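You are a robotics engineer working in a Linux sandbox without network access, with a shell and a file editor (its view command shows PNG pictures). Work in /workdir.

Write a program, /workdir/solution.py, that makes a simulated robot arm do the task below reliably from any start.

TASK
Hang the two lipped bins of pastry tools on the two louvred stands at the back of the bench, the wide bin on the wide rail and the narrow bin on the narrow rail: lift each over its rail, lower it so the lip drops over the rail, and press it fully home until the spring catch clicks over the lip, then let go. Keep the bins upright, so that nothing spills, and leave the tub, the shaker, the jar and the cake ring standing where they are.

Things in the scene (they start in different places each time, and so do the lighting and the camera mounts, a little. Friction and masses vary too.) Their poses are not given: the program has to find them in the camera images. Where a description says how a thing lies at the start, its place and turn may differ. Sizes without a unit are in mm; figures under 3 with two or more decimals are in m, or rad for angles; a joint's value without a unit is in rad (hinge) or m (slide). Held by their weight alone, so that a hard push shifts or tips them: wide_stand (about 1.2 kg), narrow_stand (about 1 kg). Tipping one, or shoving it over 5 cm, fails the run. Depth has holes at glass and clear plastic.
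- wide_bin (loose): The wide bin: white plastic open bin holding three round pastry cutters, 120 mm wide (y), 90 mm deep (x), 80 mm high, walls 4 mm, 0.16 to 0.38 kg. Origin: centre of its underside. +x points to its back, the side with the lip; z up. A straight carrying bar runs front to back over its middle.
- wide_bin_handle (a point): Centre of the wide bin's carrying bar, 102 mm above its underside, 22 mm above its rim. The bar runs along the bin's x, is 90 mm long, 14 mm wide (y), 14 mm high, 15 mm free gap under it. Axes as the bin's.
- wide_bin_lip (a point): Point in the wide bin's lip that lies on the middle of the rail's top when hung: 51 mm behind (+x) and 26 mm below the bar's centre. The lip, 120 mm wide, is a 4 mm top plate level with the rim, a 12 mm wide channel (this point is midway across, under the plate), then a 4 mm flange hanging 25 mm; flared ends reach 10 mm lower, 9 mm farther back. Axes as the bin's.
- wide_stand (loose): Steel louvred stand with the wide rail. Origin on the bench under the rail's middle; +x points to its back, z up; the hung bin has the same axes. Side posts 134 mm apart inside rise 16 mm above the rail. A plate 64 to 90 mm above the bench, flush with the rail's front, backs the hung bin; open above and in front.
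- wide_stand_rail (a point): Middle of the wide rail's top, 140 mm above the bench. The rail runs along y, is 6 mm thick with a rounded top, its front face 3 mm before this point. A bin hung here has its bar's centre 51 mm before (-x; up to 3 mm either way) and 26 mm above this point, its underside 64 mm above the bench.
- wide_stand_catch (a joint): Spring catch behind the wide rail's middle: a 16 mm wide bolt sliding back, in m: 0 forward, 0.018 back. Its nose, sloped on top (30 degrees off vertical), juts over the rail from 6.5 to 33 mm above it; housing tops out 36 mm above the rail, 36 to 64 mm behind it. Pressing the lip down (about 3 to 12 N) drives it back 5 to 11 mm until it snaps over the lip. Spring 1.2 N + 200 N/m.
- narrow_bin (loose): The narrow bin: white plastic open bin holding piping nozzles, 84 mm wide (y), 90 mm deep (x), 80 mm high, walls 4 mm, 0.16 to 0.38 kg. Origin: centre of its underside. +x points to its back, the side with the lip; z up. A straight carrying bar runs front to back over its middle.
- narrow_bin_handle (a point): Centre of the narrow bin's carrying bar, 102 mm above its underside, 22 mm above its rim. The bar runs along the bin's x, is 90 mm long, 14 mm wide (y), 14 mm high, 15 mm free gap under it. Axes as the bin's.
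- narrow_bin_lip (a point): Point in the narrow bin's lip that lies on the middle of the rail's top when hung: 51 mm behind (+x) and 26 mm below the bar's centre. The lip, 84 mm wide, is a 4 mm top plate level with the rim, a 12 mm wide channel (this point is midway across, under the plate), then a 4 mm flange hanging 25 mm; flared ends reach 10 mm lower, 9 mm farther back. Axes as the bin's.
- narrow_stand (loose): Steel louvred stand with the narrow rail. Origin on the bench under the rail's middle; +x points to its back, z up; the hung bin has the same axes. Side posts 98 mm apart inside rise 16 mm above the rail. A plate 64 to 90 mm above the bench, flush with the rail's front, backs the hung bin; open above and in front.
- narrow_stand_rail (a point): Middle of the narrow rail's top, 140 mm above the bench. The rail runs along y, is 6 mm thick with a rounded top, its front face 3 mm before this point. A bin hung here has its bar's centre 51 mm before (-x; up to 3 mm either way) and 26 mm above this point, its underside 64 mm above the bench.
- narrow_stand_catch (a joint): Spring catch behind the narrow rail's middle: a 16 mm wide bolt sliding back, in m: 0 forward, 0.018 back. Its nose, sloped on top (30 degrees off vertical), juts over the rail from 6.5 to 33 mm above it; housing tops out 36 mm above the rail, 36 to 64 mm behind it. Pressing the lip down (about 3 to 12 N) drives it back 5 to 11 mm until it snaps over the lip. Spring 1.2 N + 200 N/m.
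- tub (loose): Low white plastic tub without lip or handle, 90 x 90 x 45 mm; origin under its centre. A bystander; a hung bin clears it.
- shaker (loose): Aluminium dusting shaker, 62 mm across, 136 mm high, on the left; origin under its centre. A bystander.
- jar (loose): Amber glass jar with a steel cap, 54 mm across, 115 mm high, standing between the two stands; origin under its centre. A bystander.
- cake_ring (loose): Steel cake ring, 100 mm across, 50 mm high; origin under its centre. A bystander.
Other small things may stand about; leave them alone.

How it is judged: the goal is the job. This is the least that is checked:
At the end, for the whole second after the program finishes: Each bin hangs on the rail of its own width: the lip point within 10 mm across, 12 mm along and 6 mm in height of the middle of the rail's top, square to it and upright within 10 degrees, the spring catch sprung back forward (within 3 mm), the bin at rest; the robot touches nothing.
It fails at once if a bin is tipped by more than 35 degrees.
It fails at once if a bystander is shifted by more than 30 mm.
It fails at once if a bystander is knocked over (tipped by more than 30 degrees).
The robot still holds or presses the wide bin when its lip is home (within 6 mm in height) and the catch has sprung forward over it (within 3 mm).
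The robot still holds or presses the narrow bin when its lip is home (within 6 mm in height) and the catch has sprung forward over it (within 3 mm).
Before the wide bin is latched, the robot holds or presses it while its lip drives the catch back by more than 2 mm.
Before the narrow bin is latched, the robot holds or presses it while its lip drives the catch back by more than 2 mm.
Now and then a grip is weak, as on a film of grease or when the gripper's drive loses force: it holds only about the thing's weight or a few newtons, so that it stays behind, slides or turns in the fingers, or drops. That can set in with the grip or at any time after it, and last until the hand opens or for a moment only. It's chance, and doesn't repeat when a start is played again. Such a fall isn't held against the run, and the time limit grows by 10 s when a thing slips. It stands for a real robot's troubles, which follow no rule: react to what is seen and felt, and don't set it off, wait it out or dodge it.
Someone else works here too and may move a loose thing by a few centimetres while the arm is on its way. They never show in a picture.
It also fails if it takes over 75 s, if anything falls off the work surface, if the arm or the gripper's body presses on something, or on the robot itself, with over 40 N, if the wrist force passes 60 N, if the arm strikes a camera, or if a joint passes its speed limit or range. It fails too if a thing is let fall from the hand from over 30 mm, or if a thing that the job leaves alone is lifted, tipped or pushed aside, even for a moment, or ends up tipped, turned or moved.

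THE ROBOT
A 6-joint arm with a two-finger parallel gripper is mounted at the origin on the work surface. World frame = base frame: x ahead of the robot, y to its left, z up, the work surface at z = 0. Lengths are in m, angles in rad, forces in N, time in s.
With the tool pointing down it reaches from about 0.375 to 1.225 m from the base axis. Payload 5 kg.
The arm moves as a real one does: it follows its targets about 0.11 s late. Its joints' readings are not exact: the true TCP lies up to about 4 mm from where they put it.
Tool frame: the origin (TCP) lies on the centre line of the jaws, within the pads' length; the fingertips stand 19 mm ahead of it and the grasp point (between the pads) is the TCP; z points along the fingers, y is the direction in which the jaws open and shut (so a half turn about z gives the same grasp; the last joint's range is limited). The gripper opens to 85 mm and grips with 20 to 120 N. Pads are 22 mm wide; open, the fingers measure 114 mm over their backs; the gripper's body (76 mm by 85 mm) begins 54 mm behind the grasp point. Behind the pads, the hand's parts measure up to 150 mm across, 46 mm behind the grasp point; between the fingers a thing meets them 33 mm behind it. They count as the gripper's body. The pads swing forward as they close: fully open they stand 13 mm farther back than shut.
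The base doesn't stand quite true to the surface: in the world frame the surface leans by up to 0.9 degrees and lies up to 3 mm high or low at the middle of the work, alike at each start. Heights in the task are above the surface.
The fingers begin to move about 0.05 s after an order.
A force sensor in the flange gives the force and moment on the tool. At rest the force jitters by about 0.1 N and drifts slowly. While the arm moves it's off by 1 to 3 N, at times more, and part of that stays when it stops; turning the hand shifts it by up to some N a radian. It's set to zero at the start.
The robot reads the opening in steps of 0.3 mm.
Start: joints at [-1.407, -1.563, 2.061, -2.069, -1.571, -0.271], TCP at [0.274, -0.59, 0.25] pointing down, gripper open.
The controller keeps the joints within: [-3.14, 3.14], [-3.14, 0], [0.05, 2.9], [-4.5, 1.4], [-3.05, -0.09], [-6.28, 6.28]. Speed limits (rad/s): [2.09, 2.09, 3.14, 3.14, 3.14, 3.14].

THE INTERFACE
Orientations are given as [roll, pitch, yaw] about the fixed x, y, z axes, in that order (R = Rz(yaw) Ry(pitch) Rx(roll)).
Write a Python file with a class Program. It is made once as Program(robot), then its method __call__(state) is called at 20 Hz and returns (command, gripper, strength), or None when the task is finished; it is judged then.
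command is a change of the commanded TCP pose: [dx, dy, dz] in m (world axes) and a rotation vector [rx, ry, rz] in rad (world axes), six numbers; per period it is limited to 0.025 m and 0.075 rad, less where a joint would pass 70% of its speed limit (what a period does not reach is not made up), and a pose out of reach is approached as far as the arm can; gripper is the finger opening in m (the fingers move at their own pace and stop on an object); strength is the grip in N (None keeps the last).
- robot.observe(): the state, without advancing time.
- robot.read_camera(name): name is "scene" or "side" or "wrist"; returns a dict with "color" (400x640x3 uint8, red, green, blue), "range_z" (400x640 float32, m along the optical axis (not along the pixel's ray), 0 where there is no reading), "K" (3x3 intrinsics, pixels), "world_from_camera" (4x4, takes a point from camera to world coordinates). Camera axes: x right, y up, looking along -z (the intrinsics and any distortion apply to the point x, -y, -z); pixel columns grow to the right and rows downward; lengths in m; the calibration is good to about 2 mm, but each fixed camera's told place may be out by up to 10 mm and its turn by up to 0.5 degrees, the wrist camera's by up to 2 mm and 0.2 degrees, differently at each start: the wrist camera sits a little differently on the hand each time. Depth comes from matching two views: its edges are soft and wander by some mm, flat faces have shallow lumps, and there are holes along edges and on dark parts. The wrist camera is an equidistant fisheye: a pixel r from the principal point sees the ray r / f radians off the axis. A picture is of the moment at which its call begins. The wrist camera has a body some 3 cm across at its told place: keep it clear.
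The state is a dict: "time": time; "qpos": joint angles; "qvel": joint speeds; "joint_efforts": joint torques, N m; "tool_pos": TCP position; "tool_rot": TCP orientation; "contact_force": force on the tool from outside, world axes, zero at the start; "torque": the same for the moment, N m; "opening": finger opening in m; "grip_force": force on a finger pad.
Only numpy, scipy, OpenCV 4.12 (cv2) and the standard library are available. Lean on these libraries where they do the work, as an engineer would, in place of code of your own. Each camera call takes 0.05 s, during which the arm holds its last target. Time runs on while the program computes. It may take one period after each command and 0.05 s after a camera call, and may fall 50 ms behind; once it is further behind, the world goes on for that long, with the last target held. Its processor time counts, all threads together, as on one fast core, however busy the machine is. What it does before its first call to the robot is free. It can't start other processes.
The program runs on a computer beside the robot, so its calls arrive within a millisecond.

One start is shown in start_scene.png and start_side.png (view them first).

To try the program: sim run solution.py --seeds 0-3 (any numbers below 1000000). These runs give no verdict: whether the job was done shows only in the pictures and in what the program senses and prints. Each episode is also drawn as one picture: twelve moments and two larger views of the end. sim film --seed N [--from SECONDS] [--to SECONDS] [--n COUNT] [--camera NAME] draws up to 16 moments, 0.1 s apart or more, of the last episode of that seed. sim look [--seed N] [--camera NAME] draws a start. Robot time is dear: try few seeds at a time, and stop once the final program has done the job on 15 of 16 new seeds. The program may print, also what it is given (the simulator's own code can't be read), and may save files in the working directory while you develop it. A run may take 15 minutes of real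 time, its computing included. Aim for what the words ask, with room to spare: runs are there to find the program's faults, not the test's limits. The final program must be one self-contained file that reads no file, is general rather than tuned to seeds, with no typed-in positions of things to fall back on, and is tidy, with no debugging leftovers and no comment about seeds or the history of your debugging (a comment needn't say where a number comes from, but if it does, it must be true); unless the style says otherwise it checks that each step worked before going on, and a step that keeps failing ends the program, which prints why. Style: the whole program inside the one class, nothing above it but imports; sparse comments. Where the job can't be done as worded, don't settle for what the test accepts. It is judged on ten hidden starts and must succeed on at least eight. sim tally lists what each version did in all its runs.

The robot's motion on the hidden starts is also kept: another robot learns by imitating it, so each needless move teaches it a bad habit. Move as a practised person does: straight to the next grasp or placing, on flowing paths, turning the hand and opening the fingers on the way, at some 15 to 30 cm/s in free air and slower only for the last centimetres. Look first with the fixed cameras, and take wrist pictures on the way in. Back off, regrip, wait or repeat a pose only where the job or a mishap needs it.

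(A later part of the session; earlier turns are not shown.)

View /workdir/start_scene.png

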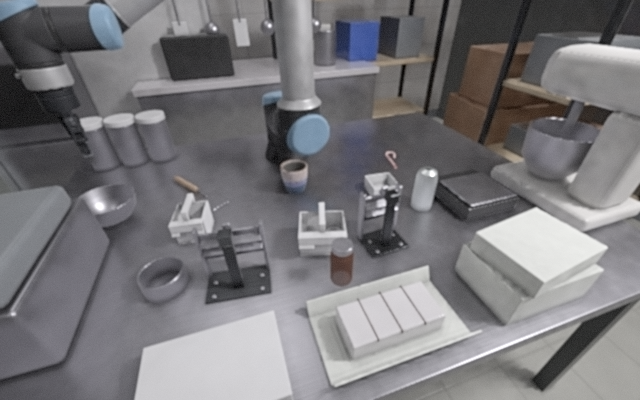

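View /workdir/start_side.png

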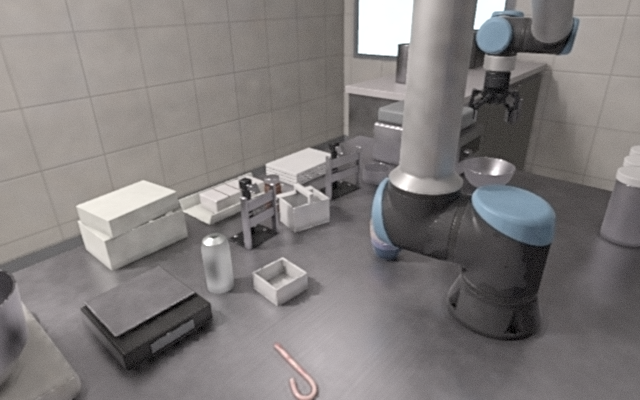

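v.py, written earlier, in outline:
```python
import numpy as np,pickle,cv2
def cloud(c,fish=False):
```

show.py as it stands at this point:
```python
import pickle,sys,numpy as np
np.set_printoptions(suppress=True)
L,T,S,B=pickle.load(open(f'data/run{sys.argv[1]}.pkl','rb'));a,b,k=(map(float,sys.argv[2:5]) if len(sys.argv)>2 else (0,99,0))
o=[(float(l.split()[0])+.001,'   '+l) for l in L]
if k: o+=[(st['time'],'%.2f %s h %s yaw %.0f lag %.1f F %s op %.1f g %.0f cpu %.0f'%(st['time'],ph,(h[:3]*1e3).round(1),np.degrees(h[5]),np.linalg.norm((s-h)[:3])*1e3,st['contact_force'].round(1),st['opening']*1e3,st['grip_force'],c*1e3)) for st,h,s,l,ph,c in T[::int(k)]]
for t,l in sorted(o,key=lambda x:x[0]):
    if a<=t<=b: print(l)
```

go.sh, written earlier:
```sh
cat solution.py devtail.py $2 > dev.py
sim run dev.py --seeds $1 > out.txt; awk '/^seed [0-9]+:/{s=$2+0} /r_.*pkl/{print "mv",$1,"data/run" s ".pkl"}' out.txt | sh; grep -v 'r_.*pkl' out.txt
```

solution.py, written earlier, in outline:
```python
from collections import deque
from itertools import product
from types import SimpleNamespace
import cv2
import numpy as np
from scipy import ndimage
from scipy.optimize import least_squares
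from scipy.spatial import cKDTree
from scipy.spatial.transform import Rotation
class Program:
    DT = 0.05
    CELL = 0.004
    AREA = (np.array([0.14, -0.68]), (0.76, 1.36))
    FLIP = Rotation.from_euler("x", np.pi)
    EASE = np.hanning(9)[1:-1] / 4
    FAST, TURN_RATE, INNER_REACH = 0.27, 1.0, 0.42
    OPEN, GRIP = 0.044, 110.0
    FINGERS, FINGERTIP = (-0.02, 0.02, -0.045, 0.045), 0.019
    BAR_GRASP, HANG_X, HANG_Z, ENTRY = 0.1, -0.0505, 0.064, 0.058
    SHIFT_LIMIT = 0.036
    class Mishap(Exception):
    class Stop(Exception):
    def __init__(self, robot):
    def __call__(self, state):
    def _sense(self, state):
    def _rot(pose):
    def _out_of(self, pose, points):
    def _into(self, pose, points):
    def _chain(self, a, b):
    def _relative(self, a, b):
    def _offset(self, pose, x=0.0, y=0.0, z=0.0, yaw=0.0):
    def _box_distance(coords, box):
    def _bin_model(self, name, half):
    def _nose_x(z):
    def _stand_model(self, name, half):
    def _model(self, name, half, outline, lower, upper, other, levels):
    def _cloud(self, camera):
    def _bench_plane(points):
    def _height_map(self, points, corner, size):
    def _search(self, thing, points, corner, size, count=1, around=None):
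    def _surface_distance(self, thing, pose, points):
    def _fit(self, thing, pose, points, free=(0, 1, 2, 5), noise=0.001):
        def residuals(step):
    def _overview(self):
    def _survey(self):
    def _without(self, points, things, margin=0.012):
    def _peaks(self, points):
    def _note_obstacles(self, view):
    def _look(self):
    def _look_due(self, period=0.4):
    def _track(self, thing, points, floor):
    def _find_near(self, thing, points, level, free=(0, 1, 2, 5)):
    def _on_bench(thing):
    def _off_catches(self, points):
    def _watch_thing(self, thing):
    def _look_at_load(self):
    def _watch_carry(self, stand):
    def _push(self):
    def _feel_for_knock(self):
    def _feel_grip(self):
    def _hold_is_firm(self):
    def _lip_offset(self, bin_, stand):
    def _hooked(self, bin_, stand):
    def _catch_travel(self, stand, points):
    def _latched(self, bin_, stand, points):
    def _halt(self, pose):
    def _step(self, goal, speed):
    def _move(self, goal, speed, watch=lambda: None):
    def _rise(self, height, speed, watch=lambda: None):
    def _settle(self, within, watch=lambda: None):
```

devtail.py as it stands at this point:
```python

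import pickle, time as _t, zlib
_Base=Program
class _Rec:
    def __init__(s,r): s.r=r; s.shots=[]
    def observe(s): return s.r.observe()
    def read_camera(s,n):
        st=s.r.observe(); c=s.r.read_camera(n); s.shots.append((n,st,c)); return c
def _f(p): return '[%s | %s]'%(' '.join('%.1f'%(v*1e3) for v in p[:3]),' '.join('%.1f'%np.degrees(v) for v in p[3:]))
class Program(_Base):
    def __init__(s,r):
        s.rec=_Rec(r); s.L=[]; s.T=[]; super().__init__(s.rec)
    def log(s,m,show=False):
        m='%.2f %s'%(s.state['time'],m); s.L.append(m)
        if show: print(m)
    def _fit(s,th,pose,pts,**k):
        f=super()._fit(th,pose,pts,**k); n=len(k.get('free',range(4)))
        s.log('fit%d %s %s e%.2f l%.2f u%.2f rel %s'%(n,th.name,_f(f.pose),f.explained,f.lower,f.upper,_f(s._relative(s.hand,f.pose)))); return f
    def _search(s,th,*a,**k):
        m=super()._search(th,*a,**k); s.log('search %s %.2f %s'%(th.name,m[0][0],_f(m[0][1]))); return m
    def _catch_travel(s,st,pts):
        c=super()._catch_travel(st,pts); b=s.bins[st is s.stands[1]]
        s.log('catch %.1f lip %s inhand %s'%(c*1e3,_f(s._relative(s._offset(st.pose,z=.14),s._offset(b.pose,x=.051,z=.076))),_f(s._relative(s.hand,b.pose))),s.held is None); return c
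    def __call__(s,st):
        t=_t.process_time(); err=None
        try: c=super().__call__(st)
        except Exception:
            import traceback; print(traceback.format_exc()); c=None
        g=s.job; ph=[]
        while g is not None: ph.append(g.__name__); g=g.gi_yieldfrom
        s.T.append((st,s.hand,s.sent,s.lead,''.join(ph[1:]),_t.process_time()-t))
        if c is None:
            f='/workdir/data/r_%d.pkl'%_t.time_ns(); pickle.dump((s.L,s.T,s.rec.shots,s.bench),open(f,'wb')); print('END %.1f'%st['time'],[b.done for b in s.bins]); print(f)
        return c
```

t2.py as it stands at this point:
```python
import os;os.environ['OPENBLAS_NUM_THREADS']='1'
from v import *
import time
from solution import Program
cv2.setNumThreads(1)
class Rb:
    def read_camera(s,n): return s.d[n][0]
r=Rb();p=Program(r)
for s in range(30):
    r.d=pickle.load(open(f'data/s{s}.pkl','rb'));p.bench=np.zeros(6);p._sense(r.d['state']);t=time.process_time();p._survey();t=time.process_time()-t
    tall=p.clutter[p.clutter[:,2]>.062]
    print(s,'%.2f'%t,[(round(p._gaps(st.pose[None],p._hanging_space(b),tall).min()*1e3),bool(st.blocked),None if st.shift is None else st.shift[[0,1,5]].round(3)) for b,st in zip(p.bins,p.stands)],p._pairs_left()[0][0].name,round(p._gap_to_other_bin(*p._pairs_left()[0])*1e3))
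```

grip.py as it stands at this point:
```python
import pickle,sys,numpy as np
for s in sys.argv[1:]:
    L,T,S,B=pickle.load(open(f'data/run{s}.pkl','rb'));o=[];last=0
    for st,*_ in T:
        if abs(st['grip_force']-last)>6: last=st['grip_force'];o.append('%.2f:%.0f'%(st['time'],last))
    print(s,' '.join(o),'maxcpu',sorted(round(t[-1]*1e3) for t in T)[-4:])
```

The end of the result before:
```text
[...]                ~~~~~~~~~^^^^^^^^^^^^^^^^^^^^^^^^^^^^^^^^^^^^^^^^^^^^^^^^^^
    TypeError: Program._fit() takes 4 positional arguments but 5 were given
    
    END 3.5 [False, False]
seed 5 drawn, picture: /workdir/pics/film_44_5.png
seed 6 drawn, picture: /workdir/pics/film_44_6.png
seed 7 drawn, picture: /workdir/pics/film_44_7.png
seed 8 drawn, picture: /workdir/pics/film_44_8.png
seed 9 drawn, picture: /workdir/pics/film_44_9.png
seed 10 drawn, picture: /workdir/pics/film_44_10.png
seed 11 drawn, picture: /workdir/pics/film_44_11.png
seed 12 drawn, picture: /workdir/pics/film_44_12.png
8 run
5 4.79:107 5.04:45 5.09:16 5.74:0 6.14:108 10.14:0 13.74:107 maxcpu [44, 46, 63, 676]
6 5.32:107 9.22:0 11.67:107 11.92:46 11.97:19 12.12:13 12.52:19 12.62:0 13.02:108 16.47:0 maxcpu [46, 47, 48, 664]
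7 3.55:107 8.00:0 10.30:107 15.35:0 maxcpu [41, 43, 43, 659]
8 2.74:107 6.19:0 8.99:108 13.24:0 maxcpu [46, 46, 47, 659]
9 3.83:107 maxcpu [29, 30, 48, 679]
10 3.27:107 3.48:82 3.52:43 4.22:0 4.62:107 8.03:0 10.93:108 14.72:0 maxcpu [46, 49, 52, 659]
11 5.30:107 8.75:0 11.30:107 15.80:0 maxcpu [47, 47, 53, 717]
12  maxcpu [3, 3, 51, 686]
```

```bash
cd /workdir; python3 - <<'E'
s=open('devtail.py').read()
s=s.replace("def _fit(s,th,pose,pts,**k):","def _fit(s,th,pose,pts,free=(0,1,2,5),**k):").replace("f=super()._fit(th,pose,pts,**k); n=len(k.get('free',range(4)))","f=super()._fit(th,pose,pts,free,**k); n=len(free)")
s=s.replace("        if c is None:\n","        if c is None:\n            s.rec.read_camera('scene'); s.rec.read_camera('side')\n")
open('devtail.py','w').write(s)
E
cat > inj.py <<'E'

_Dev=Program
class Program(_Dev):
    # first bin: false low grip reading in mid-carry; second bin: fingers opened in mid-carry
    fake=False; n=0; until=0
    def __call__(s,st):
        k=sum(b.done for b in s.bins)
        mid=s.held is not None and 'carry_travel' in s.T[-1][4] and np.linalg.norm((s.hand-s.origin)[:2])>.05
        if mid and s.n==0: s.n=1; s.fake=True; print('inject weak',st['time'])
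        if mid and s.n==1 and k==1: s.n=2; s.until=st['time']+.15; print('inject drop',st['time'],s.hand[:3])
        if s.fingers>0: s.fake=False
        if s.fake: st=dict(st,grip_force=40.)
        c=super().__call__(st)
        if c and st['time']<s.until: c=(c[0],.018,c[2])
        return c
E
cat > by.py <<'E'
import os;os.environ['OPENBLAS_NUM_THREADS']='1'
from v import *
import sys
from solution import Program
from scipy import ndimage
class Rb:
    def read_camera(s,n): return s.d[n]
r=Rb();p=Program(r);ims=[]
for s in sys.argv[1:]:
    L,T,S,B=pickle.load(open(f'data/run{s}.pkl','rb'));r.d={n:c for n,_,c in S[:2]};p.bench=np.zeros(6);p._sense(S[0][1])
    for t in p.bins+p.stands: t.first=None
    p._survey();H=p._height_map(p.clutter,*p.AREA);lab,n=ndimage.label(ndimage.binary_dilation(H>0,iterations=3));o=[]
    for k,sl in enumerate(ndimage.find_objects(lab)):
        size=max(x.stop-x.start for x in sl)*4
        if size>230 or size<55: continue
        lo=np.array([x.start for x in sl])*.004+p.AREA[0];hi=np.array([x.stop for x in sl])*.004+p.AREA[0];res=[]
        for a,b in((S[0][2],S[-2][2]),(S[1][2],S[-1][2])):
            P,m=cloud(a);m&=(P[...,:2]>lo).all(-1)&(P[...,:2]<hi).all(-1)&(P[...,2]>.025)&(P[...,2]<.15)
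            if m.sum()<60: continue
            v,u=np.nonzero(m);v0,v1,u0,u1=v.min()-2,v.max()+3,u.min()-2,u.max()+3
            if min(v0,u0)<6 or v1>394 or u1>634: continue
            g=[cv2.resize(cv2.cvtColor(c['color'][v0-6:v1+6,u0-6:u1+6],cv2.COLOR_RGB2GRAY),None,fx=5,fy=5,interpolation=cv2.INTER_CUBIC) for c in(a,b)]
            _,sc,_,l=cv2.minMaxLoc(cv2.matchTemplate(g[1],g[0][30:-30,30:-30],cv2.TM_CCOEFF_NORMED));res.append((sc,np.hypot(l[0]-30,l[1]-30)/5*np.median(a['range_z'][m])/a['K'][0,0]*1e3))
        if res: sc,d=max(res);o.append('h%.0f:%s'%(H[sl].max()*1e3,'%.1f'%d if sc>.8 else 'hidden'))
    print(s,'bystander shift mm',' '.join(o))
    im=np.hstack([S[-2][2]['color'][110:320,140:500,::-1],S[-1][2]['color'][90:300,110:400,::-1]]).copy();cv2.putText(im,s,(5,20),0,.7,(0,255,255),2);ims.append(im)
ims+=[ims[0]*0]*(-len(ims)%3);cv2.imwrite('a.png',np.vstack([np.hstack(ims[i:i+3]) for i in range(0,len(ims),3)]))
E
sh go.sh 9 inj.py; sh go.sh 12-13 inj.py; python3 by.py 9 12 13
```

```text
seed 9: ran (16.97 s, 0.82 s of it while the program computed)
  peaks (forces smoothed over 0.04 s; joint_speed as a share of its limit): {'wrist_N': 15.45, 'joint_speed': 0.37}; upsets: ['wide_bin was moved 22 mm at 2.3 s']
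  printed:
    inject weak 5.3333
    5.3 s: the wide bin is slipping
    10.93 catch -0.4 lip [-3.3 0.0 -0.3 | 0.1 -5.1 0.3] inhand [7.7 -1.5 -102.0 | 0.1 -5.5 0.1]
    inject drop 14.5833 [0.47079795 0.09170342 0.22537533]
    14.7 s: the narrow bin is slipping
    14.9 s: the narrow bin left the fingers
    Stopped: the narrow bin is not seen standing upright on the bench
    END 15.2 [True, False]
seed 9 drawn, picture: /workdir/pics/film_45_9.png
1 run
seed 12: stopped at 30.48 s: the program stopped with an error, or used up its computing time (30.48 s, 0.58 s of it while the program computed)
  peaks (forces smoothed over 0.04 s; joint_speed as a share of its limit): {'wrist_N': 42.89, 'joint_speed': 0.32}
  printed:
    Traceback (most recent call last):
      File "/workdir/dev.py", line 843, in __call__
        c=super().__call__(st)
      File "/workdir/dev.py", line 829, in __call__
    OSError: [Errno 27] File too large
    5.5 s: the wide bin is slipping
    inject weak 7.5333
    7.5 s: the wide bin is slipping
    9.7 s: the wide bin is slipping
    15.53 catch -0.7 lip [-3.2 -0.0 0.3 | 0.7 -4.8 0.4] inhand [5.7 0.7 -101.5 | 0.8 -4.5 -0.1]
    inject drop 18.8333 [0.60260964 0.04666664 0.25103434]
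    18.9 s: the narrow bin is slipping
    19.1 s: the narrow bin left the fingers
    22.3 s: the narrow bin is slipping
    24.5 s: the hand met something
    25.1 s: the hand met something
    29.78 catch -0.8 lip [-3.3 0.7 0.3 | 0.2 -4.4 0.3] inhand [6.6 1.0 -101.8 | 0.6 -4.1 0.0]
seed 13: ran (22.67 s, 0.57 s of it while the program computed)
  peaks (forces smoothed over 0.04 s; joint_speed as a share of its limit): {'wrist_N': 16.58, 'joint_speed': 0.39}; upsets: ['wide_bin was moved 32 mm at 2.2 s']
  printed:
    inject weak 5.075
    5.1 s: the wide bin is slipping
    10.53 catch -0.5 lip [-3.2 -0.1 -0.2 | 0.5 -5.0 0.3] inhand [7.9 -0.6 -101.9 | 0.7 -5.4 -0.2]
    inject drop 14.875 [0.40223558 0.26481638 0.1753214 ]
    15.0 s: the narrow bin is slipping
    15.2 s: the narrow bin left the fingers
    20.68 catch -0.6 lip [-3.4 -0.3 -0.1 | 0.3 -4.9 0.1] inhand [6.8 -1.0 -101.1 | 0.4 -4.9 -0.0]
    END 21.3 [True, True]
seed 12 drawn, picture: /workdir/pics/film_47_12.png
seed 13 drawn, picture: /workdir/pics/film_47_13.png
2 run
9 bystander shift mm h44:3.0 h77:1.2 h135:0.0 h50:0.6 h119:0.0
12 bystander shift mm h77:hidden h94:hidden h41:hidden h77:hidden h42:hidden h48:hidden h116:hidden h136:hidden
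sh: line 1: syntax error near unexpected token `('
sh: line 1: `mv f='/workdir/data/r_%d.pkl'%_t.time_ns(); data/run12.pkl'
Traceback (most recent call last):
  File "/workdir/by.py", line 10, in <module>
    L,T,S,B=pickle.load(open(f'data/run{s}.pkl','rb'));r.d={n:c for n,_,c in S[:2]};p.bench=np.zeros(6);p._sense(S[0][1])
                        ~~~~^^^^^^^^^^^^^^^^^^^^^^^^^
FileNotFoundError: [Errno 2] No such file or directory: 'data/run13.pkl'
```

```bash
cd /workdir; ls -la data/r_*; sim film --seed 9 --from 14.4 --to 16.2 --n 8 --camera wrist; sim film --seed 12 --from 18.8 --to 26.3 --n 16 --camera wrist;  sim film --seed 12 --from 18.8 --to 26.3 --n 16 --camera side
```

```text
-rw-r--r-- 1 agent agent 59466461 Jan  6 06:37 data/r_1799217455691070539.pkl
-rw-r--r-- 1 agent agent 67108864 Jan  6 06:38 data/r_1799217483754679662.pkl
picture: /workdir/pics/part_0_9.png
picture: /workdir/pics/part_1_12.png
picture: /workdir/pics/part_2_12.png
```

View /workdir/pics/part_0_9.png

View /workdir/pics/part_1_12.png

View /workdir/pics/part_2_12.png

```bash
cd /workdir; mv data/r_1799217455691070539.pkl data/run13.pkl; python3 show.py 9 14.4 16 1; python3 - <<'E'
import pickle
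u=pickle._Unpickler(open('data/r_1799217483754679662.pkl','rb'))
try: u.load()
except Exception as e: pass
for st in u.metastack+[u.stack]:
    if len(st)>=2 and isinstance(st[0],list) and st[0] and isinstance(st[0][0],str): pickle.dump((st[0],st[1],[],None),open('data/run12.pkl','wb'));print('ok')
E
python3 show.py 12 18.8 25.6 3; python3 grip.py 12; rm data/r_*
```

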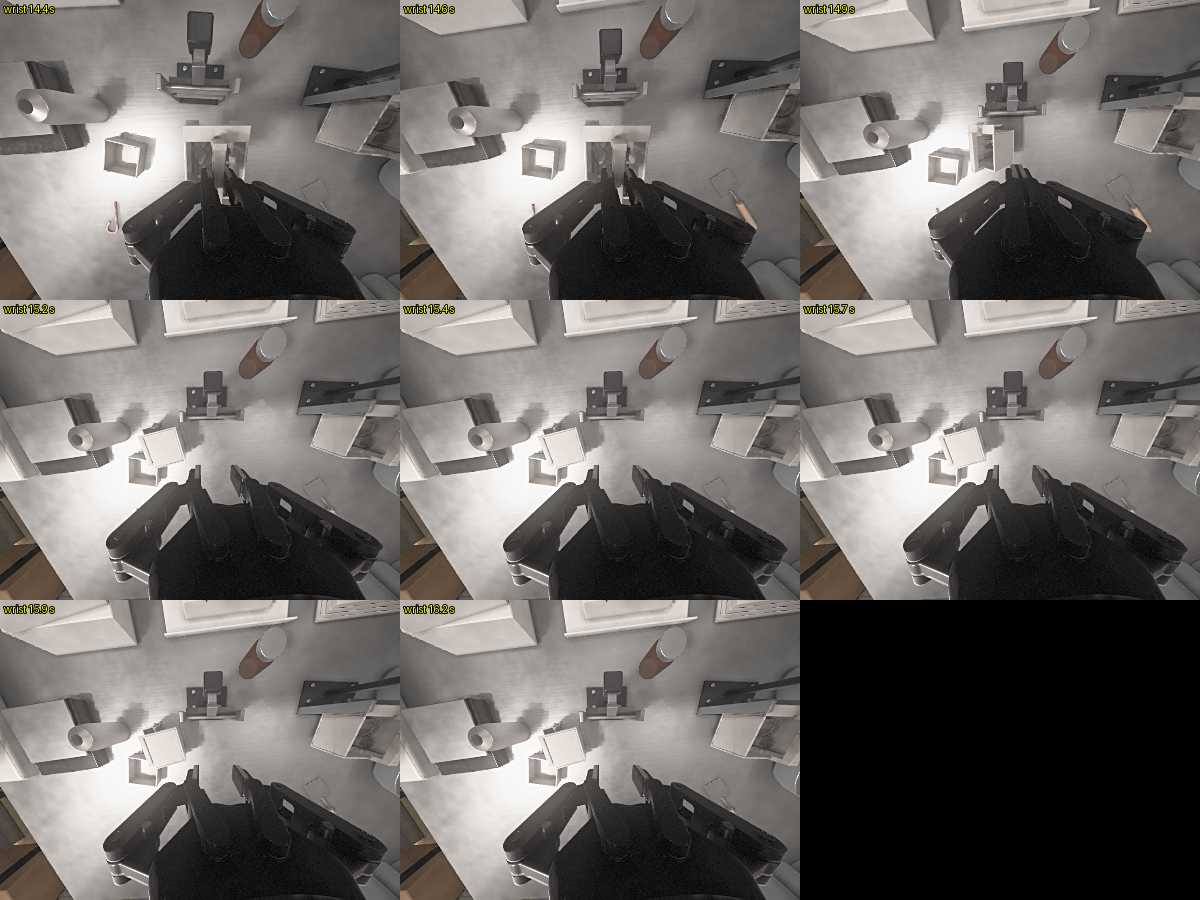

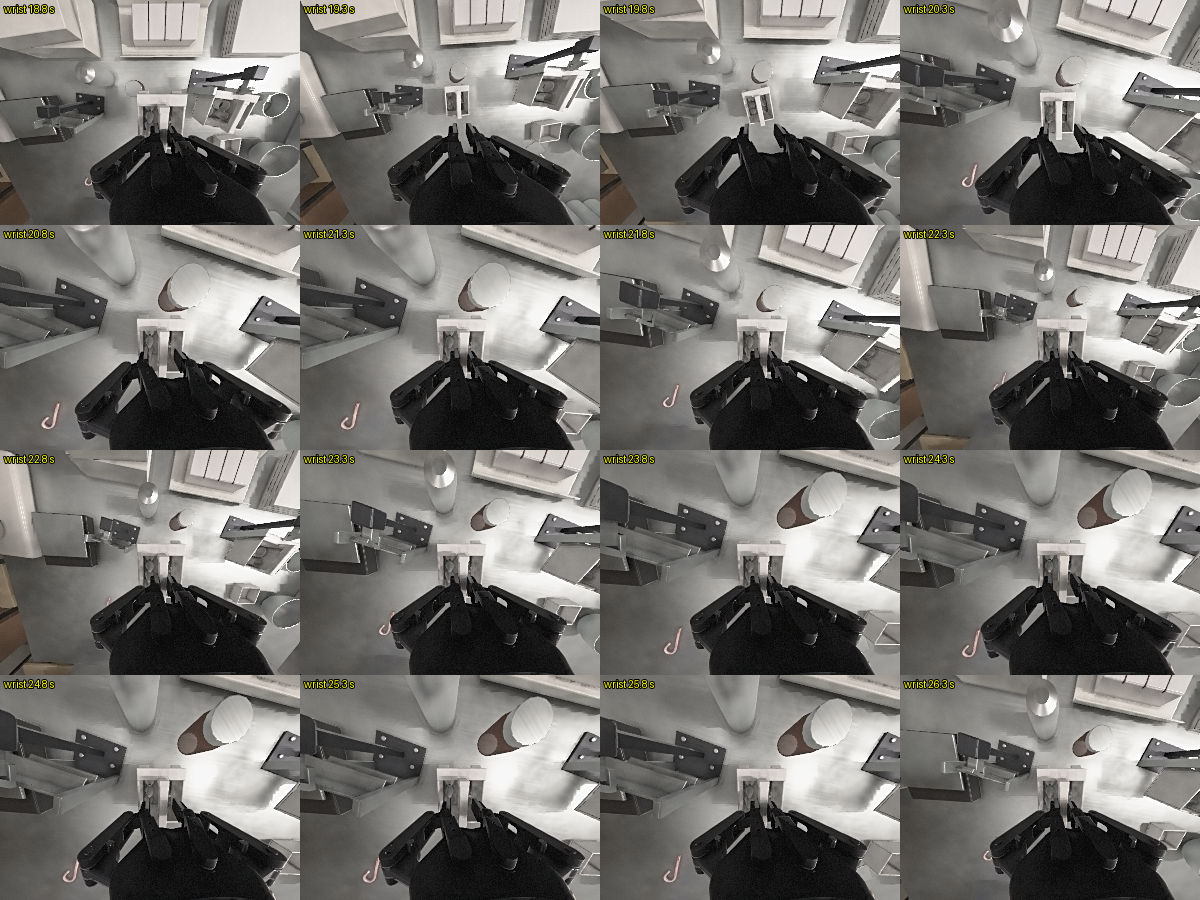

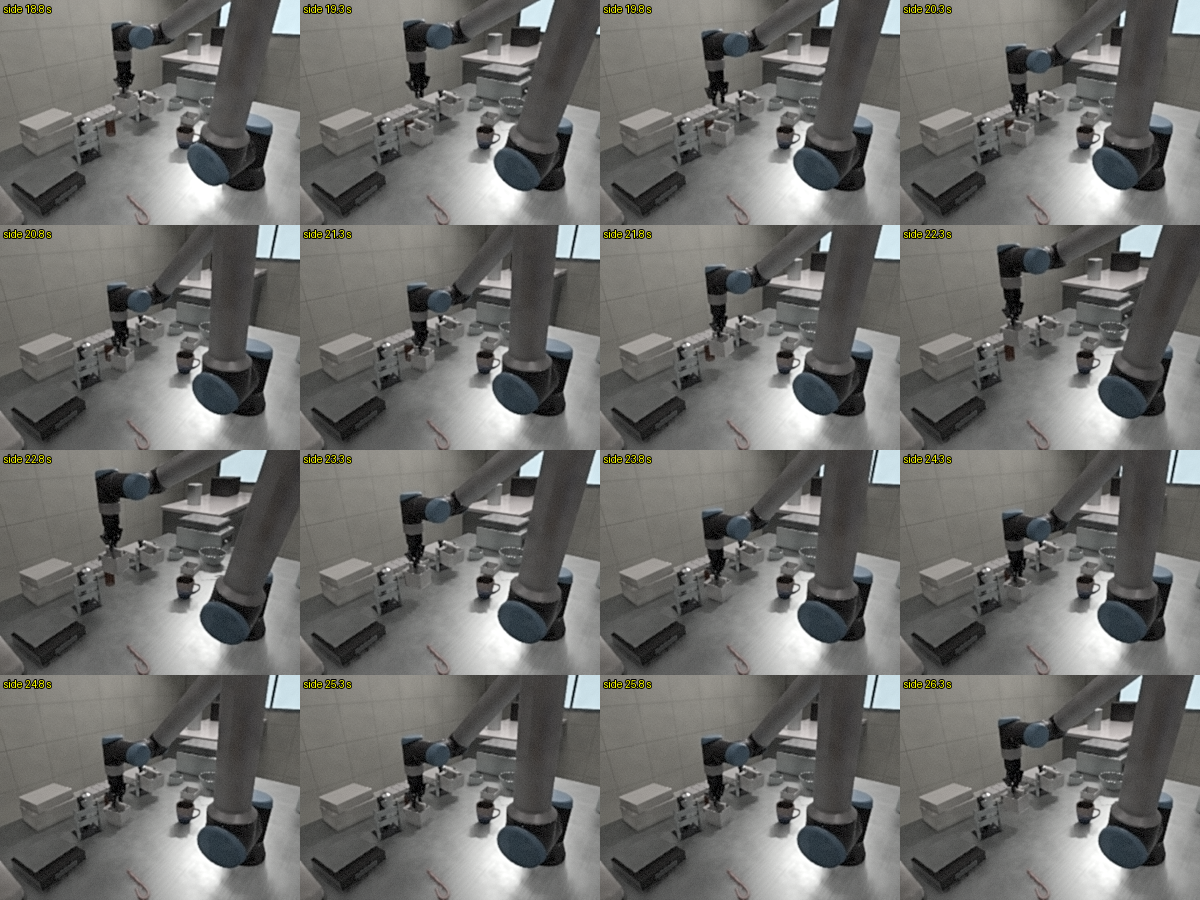

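```text
   14.43 fit6 narrow bin [469.1 75.5 114.8 | 0.0 0.0 -3.1] e0.97 l0.81 u0.39 rel [0.1 -1.2 -100.2 | 0.1 -0.0 -0.2]
   14.43 fit4 narrow stand [581.8 89.4 7.2 | 0.0 0.0 -4.8] e0.98 l1.00 u0.20 rel [112.0 18.6 -207.7 | 0.1 -0.0 -1.8]
14.43 _advance_hang_carry h [469.1  76.9 215. ] yaw -3 lag 29.4 F [-0.1  4.5 -2. ] op 12.0 g 107 cpu 36
14.53 _advance_hang_carry_travel h [470.8  91.7 225.4] yaw -6 lag 14.9 F [ 0.2  5.2 -2.7] op 12.0 g 107 cpu 0
14.58 _advance_hang_carry_travel h [471.8  96.1 228.2] yaw -6 lag 13.3 F [-1.6  3.5 -2.7] op 12.0 g 107 cpu 2
14.63 _advance_hang_carry_travel h [473.8  99.5 230.6] yaw -7 lag 14.7 F [-1.9  4.7 -2.4] op 12.0 g 107 cpu 0
14.68 _recover_set_down_travel h [477.3 101.5 232.5] yaw -7 lag 17.7 F [-2.5  4.2  0.2] op 17.1 g 0 cpu 4
14.73 _recover_set_down_travel h [482.1 102.1 233.8] yaw -8 lag 19.8 F [-1.9  4.6 -0.5] op 18.0 g 0 cpu 0
14.78 _recover_set_down_travel h [487.8 101.8 235. ] yaw -7 lag 20.3 F [-1.2  4.3 -0.8] op 18.0 g 0 cpu 2
14.83 _recover_set_down_travel h [494.  101.1 236.6] yaw -7 lag 20.2 F [-1.4  3.1 -0.1] op 12.0 g 0 cpu 0
14.88 _recover_release h [499.8 100.2 239.5] yaw -7 lag 14.3 F [-0.6  3.5 -0.8] op 4.6 g 0 cpu 0
14.93 _recover_release h [504.4  99.4 243.7] yaw -7 lag 8.0 F [0.2 3.7 0.5] op 0.3 g 0 cpu 0
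14.98 _recover_release h [508.   98.8 246.7] yaw -6 lag 3.4 F [0.4 4.5 0.6] op 6.3 g 0 cpu 0
15.03 _recover_release h [509.9  98.6 247.9] yaw -6 lag 1.2 F [-0.1  4.3 -0.2] op 13.6 g 0 cpu 0
   15.08 fit6 narrow bin [470.0 119.0 142.8 | 19.1 39.1 -25.7] e0.34 l0.02 u0.06 rel [-42.6 16.4 -105.3 | 19.3 39.2 -19.4]
   15.08 search narrow bin 0.17 [491.6 166.7 0.0 | 0.0 0.0 18.0]
   15.08 search narrow bin 0.17 [491.6 166.7 0.0 | 0.0 0.0 18.0]
   15.08 search narrow bin 0.10 [495.6 170.7 0.0 | 0.0 0.0 18.0]
   15.08 search narrow bin 0.20 [539.6 94.7 0.0 | 0.0 0.0 -6.0]
15.08 _recover_rise_move h [510.6  98.4 248.1] yaw -6 lag 0.4 F [-1.3  4.5 -0.8] op 20.9 g 0 cpu 68
   15.18 fit6 narrow bin [484.8 110.3 184.7 | 6.8 0.3 -24.4] e0.41 l0.03 u0.00 rel [-27.2 9.2 -63.5 | 7.0 0.4 -18.3]
   15.18 search narrow bin 0.07 [499.6 170.7 0.0 | 0.0 0.0 18.0]
   15.18 search narrow bin 0.07 [499.6 170.7 0.0 | 0.0 0.0 18.0]
   15.18 search narrow bin 0.08 [551.6 70.7 0.0 | 0.0 0.0 -6.0]
   15.18 search narrow bin 0.20 [539.6 94.7 0.0 | 0.0 0.0 -6.0]
   15.18 search narrow stand 0.65 [584.0 88.0 0.0 | 0.0 0.0 -6.0]
   15.18 fit4 narrow stand [584.0 90.1 -1.3 | 0.0 0.0 -6.3] e0.86 l0.95 u1.00 rel [73.6 0.1 -249.5 | 0.2 -0.0 -0.2]
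   15.18 search narrow bin 0.23 [700.0 -40.0 0.0 | 0.0 0.0 -54.0]
15.18  h [510.9  98.4 248.2] yaw -6 lag 0.1 F [-1.4  4.2 -0.2] op 35.9 g 0 cpu 408
ok
18.83 _advance_hang_carry_travel h [597.1  58.  254.1] yaw -1 lag 41.3 F [ 2.4 -0.5 -1.6] op 12.0 g 107 cpu 3
18.98 _recover_set_down_travel h [580.1  93.7 260.9] yaw -2 lag 37.4 F [ 2.2 -0.9 -0.6] op 18.0 g 0 cpu 1
19.13 _recover_release h [564.  123.2 265.7] yaw -3 lag 13.9 F [0.6 1.  0.9] op 4.6 g 0 cpu 0
19.28 _recover_release h [555.7 132.1 265.8] yaw -4 lag 1.8 F [ 0.8 -1.1 -0. ] op 13.6 g 0 cpu 0
   19.33 fit6 narrow bin [566.8 126.9 286.6 | 18.2 -3.3 15.8] e0.52 l0.00 u0.00 rel [12.1 -5.4 20.6 | 18.4 -3.2 19.3]
   19.33 search narrow bin 0.70 [571.8 123.3 0.0 | 0.0 0.0 6.0]
   19.33 fit4 narrow bin [574.2 124.9 5.1 | 0.0 0.0 4.7] e0.72 l0.96 u0.89 rel [18.9 -5.9 -260.9 | 0.2 0.1 8.2]
   19.33 search narrow bin 0.70 [571.8 123.3 0.0 | 0.0 0.0 6.0]
   19.33 fit6 narrow bin [568.6 125.9 8.3 | 1.1 4.5 4.7] e0.94 l0.96 u1.00 rel [13.2 -5.3 -257.7 | 1.3 4.7 8.3]
19.48 _advance_hang_pick_reach_travel h [554.9 133.5 265.7] yaw -4 lag 7.5 F [ 1.2 -1.4  0.7] op 43.0 g 0 cpu 2
19.63 _advance_hang_pick_reach_travel h [557.9 132.6 257.3] yaw -3 lag 30.0 F [ 0.1 -1.4  2.7] op 44.1 g 0 cpu 0
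   19.73 fit6 narrow bin [569.6 120.7 4.5 | 0.5 0.1 13.7] e0.89 l0.99 u1.00 rel [11.2 -10.5 -235.9 | -0.1 -1.2 14.5]
19.83 _advance_hang_pick_reach_travel h [570.3 127.9 222.5] yaw 1 lag 28.5 F [ 1.7 -1.7  0.2] op 44.1 g 0 cpu 1
19.98 _advance_hang_pick_reach h [577.4 124.7 196.8] yaw 4 lag 20.1 F [ 3.6 -1.2 -0.2] op 44.1 g 0 cpu 0
   20.13 fit4 narrow bin [570.9 120.5 4.4 | 0.0 0.0 14.4] e0.94 l0.94 u1.00 rel [1.8 -2.8 -173.6 | -1.0 -2.0 5.1]
20.13 _advance_hang_pick_reach h [575.3 121.6 178. ] yaw 9 lag 16.0 F [ 1.2 -1.6  1.3] op 44.1 g 0 cpu 22
20.33 _advance_hang_pick_reach h [571.1 119.8 161.9] yaw 13 lag 22.7 F [ 1.8 -2.1  2.5] op 44.1 g 0 cpu 0
20.48 _advance_hang_pick_reach_settle h [570.4 119.8 140.3] yaw 14 lag 19.7 F [ 2.6 -1.4  0.5] op 44.1 g 0 cpu 0
20.63 _advance_hang_pick_reach_settle h [570.7 120.1 121.4] yaw 14 lag 14.3 F [ 2.4 -2.6 -0.2] op 44.1 g 0 cpu 0
20.78 _advance_hang_pick_grip h [570.7 120.4 108.3] yaw 14 lag 3.9 F [ 2.1 -2.3 -0.1] op 44.1 g 0 cpu 0
20.93 _advance_hang_pick_grip h [570.8 120.5 104.6] yaw 14 lag 0.3 F [ 1.3 -0.9  0.3] op 30.7 g 0 cpu 0
21.08 _advance_hang_pick_grip h [571.2 120.5 104.6] yaw 14 lag 0.4 F [ 1.2 -2.6  4.7] op 12.0 g 107 cpu 0
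21.23 _advance_hang_carry_rise_move h [571.1 120.5 104.7] yaw 14 lag 5.4 F [ 1.6 -1.6 -1.7] op 12.0 g 107 cpu 1
21.38 _advance_hang_carry_rise_move h [570.5 120.5 111. ] yaw 14 lag 23.2 F [ 1.2 -0.7 -3.8] op 12.0 g 107 cpu 0
21.53 _advance_hang_carry_travel h [570.7 120.5 133.4] yaw 14 lag 29.8 F [ 1.7 -1.7 -4.2] op 12.0 g 107 cpu 1
   21.68 fit6 narrow bin [570.3 122.1 62.0 | 0.7 0.2 14.3] e0.98 l0.81 u0.41 rel [0.1 0.8 -100.5 | 0.7 0.1 -0.0]
   21.68 fit4 narrow stand [566.2 323.8 5.8 | 0.0 0.0 -2.4] e0.85 l0.52 u0.88 rel [46.1 197.2 -156.8 | -0.0 -0.0 -16.8]
21.68 _advance_hang_carry_travel h [570.5 121.3 162.6] yaw 14 lag 37.2 F [ 1.1 -3.6 -3.7] op 12.0 g 107 cpu 44
21.88 _advance_hang_carry_travel h [568.7 124.5 199.7] yaw 14 lag 38.9 F [ 2.6 -1.9 -3.8] op 12.0 g 107 cpu 2
22.03 _advance_hang_carry_travel h [563.5 134.6 235.1] yaw 13 lag 39.0 F [ 2.9 -3.5 -1.5] op 12.0 g 107 cpu 3
   22.08 fit6 narrow bin [559.5 141.6 144.8 | 0.5 0.3 12.3] e0.98 l0.81 u0.39 rel [-0.3 0.7 -100.4 | 0.6 0.3 -0.2]
   22.08 fit4 narrow stand [566.6 330.3 5.9 | 0.0 0.0 -9.1] e0.94 l0.93 u1.00 rel [47.5 183.4 -239.0 | 0.0 0.0 -21.6]
22.23 _advance_hang_carry_travel h [548.3 160.9 263.5] yaw 11 lag 37.2 F [ 3.3 -3.  -2.3] op 12.0 g 107 cpu 0
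22.38 _recover_set_down_travel h [532.4 189.4 278.1] yaw 8 lag 28.2 F [ 0.8 -1.4 -1.7] op 11.7 g 110 cpu 0
22.53 _recover_set_down_travel h [521.8 209.5 286. ] yaw 6 lag 10.9 F [ 0.3  0.8 -2.9] op 11.7 g 110 cpu 0
22.68 _recover_set_down_travel h [527.  200.3 284.3] yaw 7 lag 22.7 F [ 1.5 -0.1 -1. ] op 11.7 g 110 cpu 2
22.83 _recover_set_down_travel h [533.8 187.5 267.4] yaw 9 lag 26.4 F [ 2.1 -1.7 -1.8] op 11.7 g 110 cpu 2
22.98 _recover_set_down_travel h [538.5 178.3 243.7] yaw 10 lag 27.6 F [ 3.  -1.6 -1.1] op 11.7 g 110 cpu 0
23.13 _recover_set_down_travel h [541.2 173.3 217.1] yaw 10 lag 30.3 F [ 0.8 -1.2 -1.4] op 11.7 g 110 cpu 1
23.28 _recover_set_down_move h [542.1 171.6 187.4] yaw 10 lag 29.3 F [ 2.  -0.3 -0.7] op 11.7 g 110 cpu 0
23.43 _recover_set_down_move h [542.6 170.3 159.1] yaw 10 lag 24.2 F [ 1.2  0.3 -2.1] op 11.7 g 110 cpu 0
23.58 _recover_set_down h [542.9 169.7 135.6] yaw 10 lag 17.8 F [ 2.5 -1.8 -2.8] op 11.7 g 110 cpu 0
23.73 _recover_set_down h [542.7 169.6 119. ] yaw 10 lag 7.5 F [ 1.9 -2.2 -3.2] op 11.7 g 110 cpu 0
23.88 _recover_set_down h [542.8 169.6 111.5] yaw 10 lag 5.2 F [ 1.5 -0.8 -1.5] op 11.7 g 110 cpu 0
24.03 _recover_set_down_release h [544.8 169.6 108.5] yaw 10 lag 1.2 F [-8.3 -2.4 47.1] op 11.7 g 118 cpu 0
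   24.13 fit4 narrow bin [545.1 169.1 4.3 | 0.0 0.0 10.3] e0.97 l0.82 u0.50 rel [0.7 0.4 -103.9 | 0.6 0.4 -0.1]
24.23 _advance_hang_pick_grip h [543.6 169.5 108.5] yaw 10 lag 0.7 F [ 1.5 -1.1  0.2] op 39.7 g 0 cpu 0
24.38 _advance_hang_pick_grip h [543.9 169.5 107.7] yaw 10 lag 2.9 F [ 1.4 -1.8  0.3] op 20.7 g 0 cpu 0
24.53 _recover_set_down_release h [546.4 169.3 106.9] yaw 10 lag 0.0 F [-8.7 -0.9 43.8] op 12.0 g 110 cpu 0
   24.68 fit4 narrow bin [548.1 169.2 4.2 | 0.0 0.0 10.3] e0.98 l0.83 u0.47 rel [1.4 -0.1 -102.4 | 0.1 0.3 -0.1]
24.68 _advance_hang_pick_grip h [546.2 169.3 106.6] yaw 10 lag 0.3 F [ 1.4 -1.6  0.3] op 25.3 g 0 cpu 22
24.88 _advance_hang_pick_grip h [546.5 169.3 106.7] yaw 10 lag 1.7 F [ 1.6 -1.1  0.7] op 28.6 g 0 cpu 1
25.03 _advance_hang_pick_grip h [548.1 169.3 106. ] yaw 10 lag 1.8 F [-3.6 -1.8 22. ] op 12.0 g 108 cpu 0
25.18 _recover_set_down_release h [548.9 169.3 105.7] yaw 10 lag 0.3 F [ 1.2 -1.5 -0.8] op 18.0 g 0 cpu 0
   25.23 fit4 narrow bin [550.5 169.3 4.2 | 0.0 0.0 10.3] e0.97 l0.83 u0.48 rel [1.4 -0.2 -101.4 | 0.1 0.2 0.0]
25.38 _advance_hang_pick_grip h [548.8 169.3 105.9] yaw 10 lag 0.8 F [ 1.2 -1.8 -0.1] op 35.9 g 0 cpu 0
25.53 _advance_hang_pick_grip h [549.4 169.3 105.3] yaw 10 lag 1.4 F [-1.7 -0.4  9.3] op 13.6 g 9 cpu 0
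12 5.23:108 5.48:32 5.53:24 6.18:0 6.58:107 7.53:40 9.03:111 9.08:0 9.43:7 9.48:108 9.73:60 9.78:48 10.43:0 10.83:107 15.48:0 17.68:107 18.93:0 21.08:107 22.28:28 22.33:20 22.38:110 23.98:117 24.08:0 24.43:26 24.48:108 24.63:0 24.98:12 25.03:108 25.18:0 25.53:9 25.58:107 29.73:0 maxcpu [52, 56, 71, 688]
```

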